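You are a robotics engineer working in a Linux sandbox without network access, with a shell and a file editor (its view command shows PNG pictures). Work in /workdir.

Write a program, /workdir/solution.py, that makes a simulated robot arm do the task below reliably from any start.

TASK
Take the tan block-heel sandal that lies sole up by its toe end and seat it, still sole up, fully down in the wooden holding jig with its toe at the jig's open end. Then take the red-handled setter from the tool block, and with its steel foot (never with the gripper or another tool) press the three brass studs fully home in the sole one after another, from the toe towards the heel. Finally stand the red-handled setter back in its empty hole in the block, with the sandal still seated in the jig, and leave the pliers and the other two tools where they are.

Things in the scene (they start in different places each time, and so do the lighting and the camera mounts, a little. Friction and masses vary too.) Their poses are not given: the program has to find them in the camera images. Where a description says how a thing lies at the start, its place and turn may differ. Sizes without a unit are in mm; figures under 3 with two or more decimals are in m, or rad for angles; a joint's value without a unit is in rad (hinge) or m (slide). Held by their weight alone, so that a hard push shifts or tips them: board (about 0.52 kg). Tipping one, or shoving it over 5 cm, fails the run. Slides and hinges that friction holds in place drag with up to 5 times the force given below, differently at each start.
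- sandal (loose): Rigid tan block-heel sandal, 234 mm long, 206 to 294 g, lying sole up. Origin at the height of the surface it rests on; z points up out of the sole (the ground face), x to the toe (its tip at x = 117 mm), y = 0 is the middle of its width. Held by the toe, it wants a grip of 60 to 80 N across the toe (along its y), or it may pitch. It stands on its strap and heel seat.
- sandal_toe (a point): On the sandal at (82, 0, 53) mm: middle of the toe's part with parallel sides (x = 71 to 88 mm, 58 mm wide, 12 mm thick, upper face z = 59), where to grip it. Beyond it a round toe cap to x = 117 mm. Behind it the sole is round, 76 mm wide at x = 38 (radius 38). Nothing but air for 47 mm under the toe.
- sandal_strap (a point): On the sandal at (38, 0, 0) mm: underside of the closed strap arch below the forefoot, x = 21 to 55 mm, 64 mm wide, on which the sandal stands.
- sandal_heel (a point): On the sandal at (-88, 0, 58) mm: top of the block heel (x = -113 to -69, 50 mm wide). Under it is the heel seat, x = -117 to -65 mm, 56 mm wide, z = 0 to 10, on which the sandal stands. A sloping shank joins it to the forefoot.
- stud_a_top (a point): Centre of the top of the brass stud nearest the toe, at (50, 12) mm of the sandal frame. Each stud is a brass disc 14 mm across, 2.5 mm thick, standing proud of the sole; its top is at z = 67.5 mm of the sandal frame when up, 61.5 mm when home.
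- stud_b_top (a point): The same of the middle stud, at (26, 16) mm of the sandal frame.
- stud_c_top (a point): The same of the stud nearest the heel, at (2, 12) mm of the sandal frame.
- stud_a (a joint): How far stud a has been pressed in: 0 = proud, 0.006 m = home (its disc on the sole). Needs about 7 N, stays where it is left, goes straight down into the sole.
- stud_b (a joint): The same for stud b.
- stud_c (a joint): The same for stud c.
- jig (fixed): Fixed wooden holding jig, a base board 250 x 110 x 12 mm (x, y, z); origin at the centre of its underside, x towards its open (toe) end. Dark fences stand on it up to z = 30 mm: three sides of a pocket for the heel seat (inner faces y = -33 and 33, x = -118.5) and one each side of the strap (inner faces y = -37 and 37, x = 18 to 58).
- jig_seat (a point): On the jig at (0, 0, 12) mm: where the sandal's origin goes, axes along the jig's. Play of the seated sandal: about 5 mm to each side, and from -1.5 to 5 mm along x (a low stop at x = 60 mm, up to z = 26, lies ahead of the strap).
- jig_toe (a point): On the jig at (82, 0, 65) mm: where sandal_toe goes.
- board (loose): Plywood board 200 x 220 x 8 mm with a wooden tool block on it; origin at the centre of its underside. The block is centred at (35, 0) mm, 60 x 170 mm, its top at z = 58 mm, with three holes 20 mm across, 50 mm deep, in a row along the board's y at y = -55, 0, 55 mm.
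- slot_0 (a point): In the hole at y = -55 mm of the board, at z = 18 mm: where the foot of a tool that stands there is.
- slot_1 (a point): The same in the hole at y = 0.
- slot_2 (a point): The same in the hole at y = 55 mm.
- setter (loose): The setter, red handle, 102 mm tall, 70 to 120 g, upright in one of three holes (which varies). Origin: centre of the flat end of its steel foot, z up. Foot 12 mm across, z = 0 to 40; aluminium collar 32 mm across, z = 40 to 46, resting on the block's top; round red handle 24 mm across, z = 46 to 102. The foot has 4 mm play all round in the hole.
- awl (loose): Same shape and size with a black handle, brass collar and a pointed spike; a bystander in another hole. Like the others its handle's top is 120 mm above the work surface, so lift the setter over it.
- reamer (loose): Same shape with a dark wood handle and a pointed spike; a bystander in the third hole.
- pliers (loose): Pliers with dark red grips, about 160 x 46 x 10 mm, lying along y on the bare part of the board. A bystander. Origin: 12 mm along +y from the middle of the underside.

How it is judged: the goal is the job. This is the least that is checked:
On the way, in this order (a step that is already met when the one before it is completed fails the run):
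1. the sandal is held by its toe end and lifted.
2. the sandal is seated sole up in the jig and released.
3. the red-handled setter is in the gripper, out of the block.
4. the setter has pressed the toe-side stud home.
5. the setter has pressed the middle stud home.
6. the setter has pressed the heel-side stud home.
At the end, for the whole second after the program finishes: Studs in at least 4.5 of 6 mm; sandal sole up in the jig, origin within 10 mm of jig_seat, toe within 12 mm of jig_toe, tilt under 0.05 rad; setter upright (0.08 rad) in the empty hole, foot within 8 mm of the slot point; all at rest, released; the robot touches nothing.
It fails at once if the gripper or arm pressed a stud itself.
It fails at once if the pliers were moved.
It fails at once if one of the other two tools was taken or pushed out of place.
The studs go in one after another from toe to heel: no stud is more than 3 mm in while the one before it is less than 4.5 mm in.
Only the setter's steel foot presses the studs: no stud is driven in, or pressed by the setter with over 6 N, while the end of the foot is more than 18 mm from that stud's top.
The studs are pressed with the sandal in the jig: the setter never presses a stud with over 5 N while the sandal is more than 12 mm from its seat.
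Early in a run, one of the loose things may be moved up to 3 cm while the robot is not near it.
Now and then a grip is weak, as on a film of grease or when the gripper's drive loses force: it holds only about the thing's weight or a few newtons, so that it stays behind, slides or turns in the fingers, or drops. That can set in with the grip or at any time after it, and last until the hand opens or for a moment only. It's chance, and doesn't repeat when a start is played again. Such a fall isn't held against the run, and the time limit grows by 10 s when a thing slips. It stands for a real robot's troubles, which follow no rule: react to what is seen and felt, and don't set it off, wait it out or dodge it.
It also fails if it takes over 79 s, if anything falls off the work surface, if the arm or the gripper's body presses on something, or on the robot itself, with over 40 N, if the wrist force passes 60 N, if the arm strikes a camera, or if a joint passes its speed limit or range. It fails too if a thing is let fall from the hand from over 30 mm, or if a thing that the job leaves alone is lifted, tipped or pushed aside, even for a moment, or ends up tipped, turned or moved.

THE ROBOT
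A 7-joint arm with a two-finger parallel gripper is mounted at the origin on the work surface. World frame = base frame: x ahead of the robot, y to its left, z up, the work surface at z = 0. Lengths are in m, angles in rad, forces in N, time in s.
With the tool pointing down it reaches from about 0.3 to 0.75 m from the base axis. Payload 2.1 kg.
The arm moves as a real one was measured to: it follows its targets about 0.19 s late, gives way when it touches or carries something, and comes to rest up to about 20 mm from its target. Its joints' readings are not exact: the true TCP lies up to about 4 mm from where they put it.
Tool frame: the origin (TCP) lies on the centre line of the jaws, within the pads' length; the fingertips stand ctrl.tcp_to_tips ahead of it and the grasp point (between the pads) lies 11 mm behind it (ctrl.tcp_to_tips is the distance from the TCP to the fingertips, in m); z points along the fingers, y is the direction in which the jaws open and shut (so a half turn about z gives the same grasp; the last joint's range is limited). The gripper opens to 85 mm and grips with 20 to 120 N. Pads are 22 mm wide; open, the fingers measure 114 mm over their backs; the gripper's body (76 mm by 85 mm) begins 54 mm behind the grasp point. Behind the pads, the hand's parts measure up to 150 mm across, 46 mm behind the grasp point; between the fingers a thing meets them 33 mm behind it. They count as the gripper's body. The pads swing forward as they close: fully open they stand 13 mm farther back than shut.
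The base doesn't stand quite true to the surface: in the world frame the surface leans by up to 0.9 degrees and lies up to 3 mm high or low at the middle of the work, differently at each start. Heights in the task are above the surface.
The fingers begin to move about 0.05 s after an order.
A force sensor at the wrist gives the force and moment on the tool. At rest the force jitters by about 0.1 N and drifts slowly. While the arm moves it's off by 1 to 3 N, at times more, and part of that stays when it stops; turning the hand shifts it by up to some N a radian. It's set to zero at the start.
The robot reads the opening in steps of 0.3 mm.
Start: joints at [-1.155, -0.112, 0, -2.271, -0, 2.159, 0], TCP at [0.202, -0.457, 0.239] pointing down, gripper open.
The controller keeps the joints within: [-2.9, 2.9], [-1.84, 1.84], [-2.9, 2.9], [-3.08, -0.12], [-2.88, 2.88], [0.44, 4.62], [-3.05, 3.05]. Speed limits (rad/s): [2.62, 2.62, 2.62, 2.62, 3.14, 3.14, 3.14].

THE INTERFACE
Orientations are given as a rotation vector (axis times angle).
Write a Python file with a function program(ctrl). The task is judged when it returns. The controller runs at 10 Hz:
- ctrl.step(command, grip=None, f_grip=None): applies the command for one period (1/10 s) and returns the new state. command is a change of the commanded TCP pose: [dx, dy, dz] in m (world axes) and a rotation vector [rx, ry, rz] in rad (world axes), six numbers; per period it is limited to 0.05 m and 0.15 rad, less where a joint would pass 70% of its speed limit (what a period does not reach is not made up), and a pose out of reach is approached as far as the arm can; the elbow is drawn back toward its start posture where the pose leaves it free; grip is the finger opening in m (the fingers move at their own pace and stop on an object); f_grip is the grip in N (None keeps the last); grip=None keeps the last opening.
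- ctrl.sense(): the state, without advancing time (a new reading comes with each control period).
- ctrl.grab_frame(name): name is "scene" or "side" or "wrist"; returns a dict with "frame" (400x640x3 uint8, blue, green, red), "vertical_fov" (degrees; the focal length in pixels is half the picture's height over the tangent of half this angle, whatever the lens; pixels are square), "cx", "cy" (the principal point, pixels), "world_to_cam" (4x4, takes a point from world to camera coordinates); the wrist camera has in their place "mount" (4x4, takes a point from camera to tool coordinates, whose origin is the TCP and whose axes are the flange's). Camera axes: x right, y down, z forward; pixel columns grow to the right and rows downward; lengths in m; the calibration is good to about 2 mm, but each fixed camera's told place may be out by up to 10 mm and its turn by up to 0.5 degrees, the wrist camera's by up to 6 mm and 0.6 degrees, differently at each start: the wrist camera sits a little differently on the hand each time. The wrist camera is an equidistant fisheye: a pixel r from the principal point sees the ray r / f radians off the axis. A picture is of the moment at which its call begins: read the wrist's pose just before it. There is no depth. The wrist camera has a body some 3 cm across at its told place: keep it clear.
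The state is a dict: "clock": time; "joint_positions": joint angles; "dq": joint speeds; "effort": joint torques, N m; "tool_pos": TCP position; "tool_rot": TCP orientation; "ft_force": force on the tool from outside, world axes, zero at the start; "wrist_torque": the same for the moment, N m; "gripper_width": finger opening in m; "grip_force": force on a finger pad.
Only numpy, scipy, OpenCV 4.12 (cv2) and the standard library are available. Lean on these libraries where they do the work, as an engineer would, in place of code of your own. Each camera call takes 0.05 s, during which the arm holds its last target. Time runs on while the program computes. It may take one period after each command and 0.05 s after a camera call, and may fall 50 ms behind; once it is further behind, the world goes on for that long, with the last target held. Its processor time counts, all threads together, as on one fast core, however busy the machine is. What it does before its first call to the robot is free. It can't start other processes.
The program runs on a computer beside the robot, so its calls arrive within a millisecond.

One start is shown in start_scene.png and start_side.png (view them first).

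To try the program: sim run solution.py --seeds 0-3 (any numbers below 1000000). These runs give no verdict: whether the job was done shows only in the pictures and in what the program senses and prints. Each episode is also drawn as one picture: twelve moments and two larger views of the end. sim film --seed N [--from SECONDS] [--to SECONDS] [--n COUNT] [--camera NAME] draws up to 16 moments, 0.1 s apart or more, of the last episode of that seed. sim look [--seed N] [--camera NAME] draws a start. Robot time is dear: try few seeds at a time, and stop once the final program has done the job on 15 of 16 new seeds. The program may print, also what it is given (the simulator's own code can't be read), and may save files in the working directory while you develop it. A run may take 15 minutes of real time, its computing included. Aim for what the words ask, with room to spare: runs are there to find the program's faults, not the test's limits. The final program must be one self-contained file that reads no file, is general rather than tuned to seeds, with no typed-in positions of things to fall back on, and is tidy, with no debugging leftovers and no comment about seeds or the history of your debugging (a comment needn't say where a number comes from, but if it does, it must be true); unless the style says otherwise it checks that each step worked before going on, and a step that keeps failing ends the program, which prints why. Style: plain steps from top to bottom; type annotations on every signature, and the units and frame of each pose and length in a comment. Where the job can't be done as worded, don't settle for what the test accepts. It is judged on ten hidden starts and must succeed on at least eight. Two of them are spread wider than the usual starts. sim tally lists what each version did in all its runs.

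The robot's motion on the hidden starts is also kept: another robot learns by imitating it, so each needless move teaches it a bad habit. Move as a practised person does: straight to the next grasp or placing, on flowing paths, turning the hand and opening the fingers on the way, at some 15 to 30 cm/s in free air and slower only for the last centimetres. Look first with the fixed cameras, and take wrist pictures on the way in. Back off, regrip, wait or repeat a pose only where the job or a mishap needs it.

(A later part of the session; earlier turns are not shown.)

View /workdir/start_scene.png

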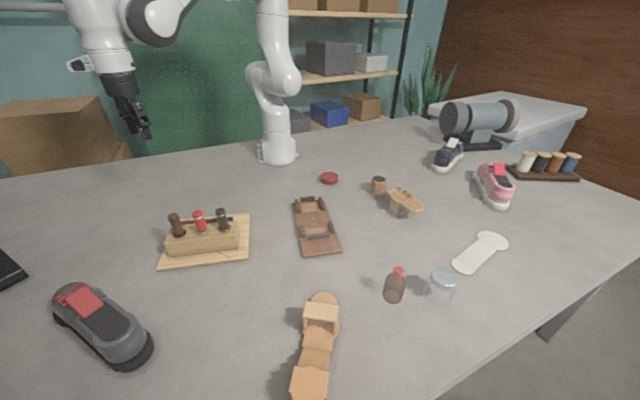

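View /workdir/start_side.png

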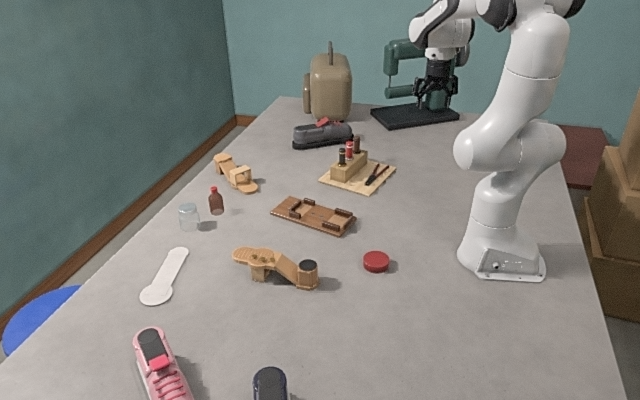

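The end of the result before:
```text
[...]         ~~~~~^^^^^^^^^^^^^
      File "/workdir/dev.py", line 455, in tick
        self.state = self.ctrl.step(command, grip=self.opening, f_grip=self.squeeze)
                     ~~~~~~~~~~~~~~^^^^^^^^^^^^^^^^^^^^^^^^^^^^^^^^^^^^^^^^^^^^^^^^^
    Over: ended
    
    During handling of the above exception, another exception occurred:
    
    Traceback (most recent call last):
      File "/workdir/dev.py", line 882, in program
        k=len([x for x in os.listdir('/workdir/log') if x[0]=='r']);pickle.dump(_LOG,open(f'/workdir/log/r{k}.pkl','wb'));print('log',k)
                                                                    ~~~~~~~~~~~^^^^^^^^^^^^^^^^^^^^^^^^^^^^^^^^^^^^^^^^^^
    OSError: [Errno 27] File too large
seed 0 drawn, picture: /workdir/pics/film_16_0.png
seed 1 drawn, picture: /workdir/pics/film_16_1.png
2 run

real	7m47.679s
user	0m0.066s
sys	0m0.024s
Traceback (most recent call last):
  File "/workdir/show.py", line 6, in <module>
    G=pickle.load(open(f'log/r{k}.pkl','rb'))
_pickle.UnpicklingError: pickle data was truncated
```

```bash
cd /workdir; rm log/r1.pkl log/r2.pkl; sim tally
```

View /workdir/pics/film_16_1.png

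```text
version 1, grab.py: 12 runs, on seeds 0-11; peak wrist force 0 N, highest fall 0 mm, largest shift of a thing to be left alone 0 mm
version 2, exp1.py: 1 runs, on seeds 0; peak wrist force 1 N, highest fall 0 mm, largest shift of a thing to be left alone 0 mm
version 3, dev.py: 1 runs, on seeds 0; peak wrist force 43 N, highest fall 60 mm, largest shift of a thing to be left alone 17 mm
version 4, dev.py: 2 runs, on seeds 0-1; peak wrist force 6 N, highest fall 0 mm, largest shift of a thing to be left alone 0 mm
The program as it stands hasn't run.
```

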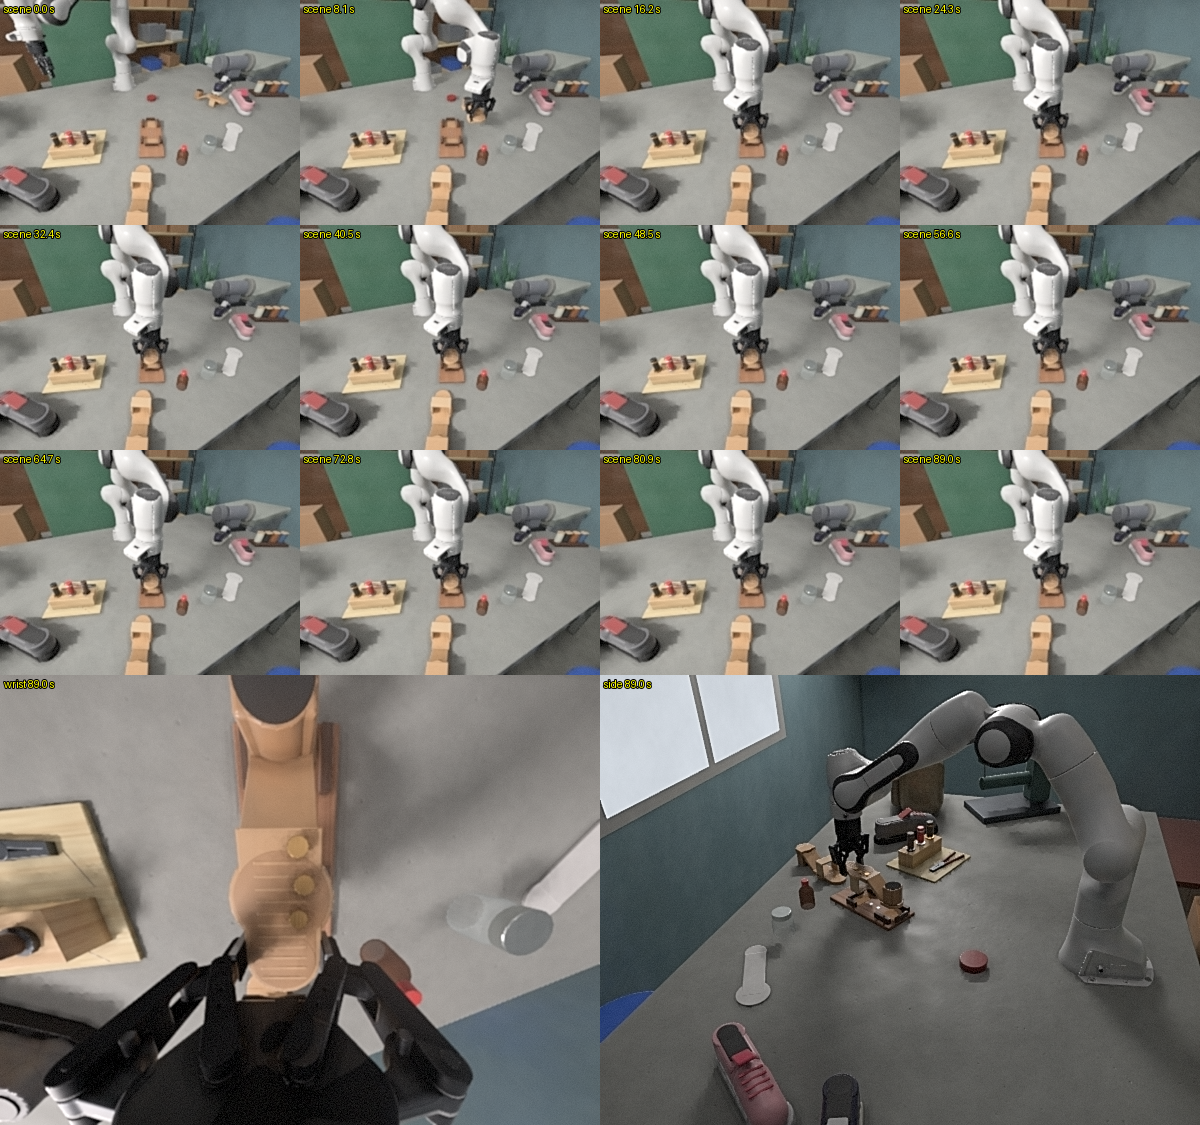

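```bash
cd /workdir; sim film --seed 1 --from 5 --to 89 --n 8 --camera side; ls -t pics | head -1
```

```text
picture: /workdir/pics/part_0_1.png
part_0_1.png
```

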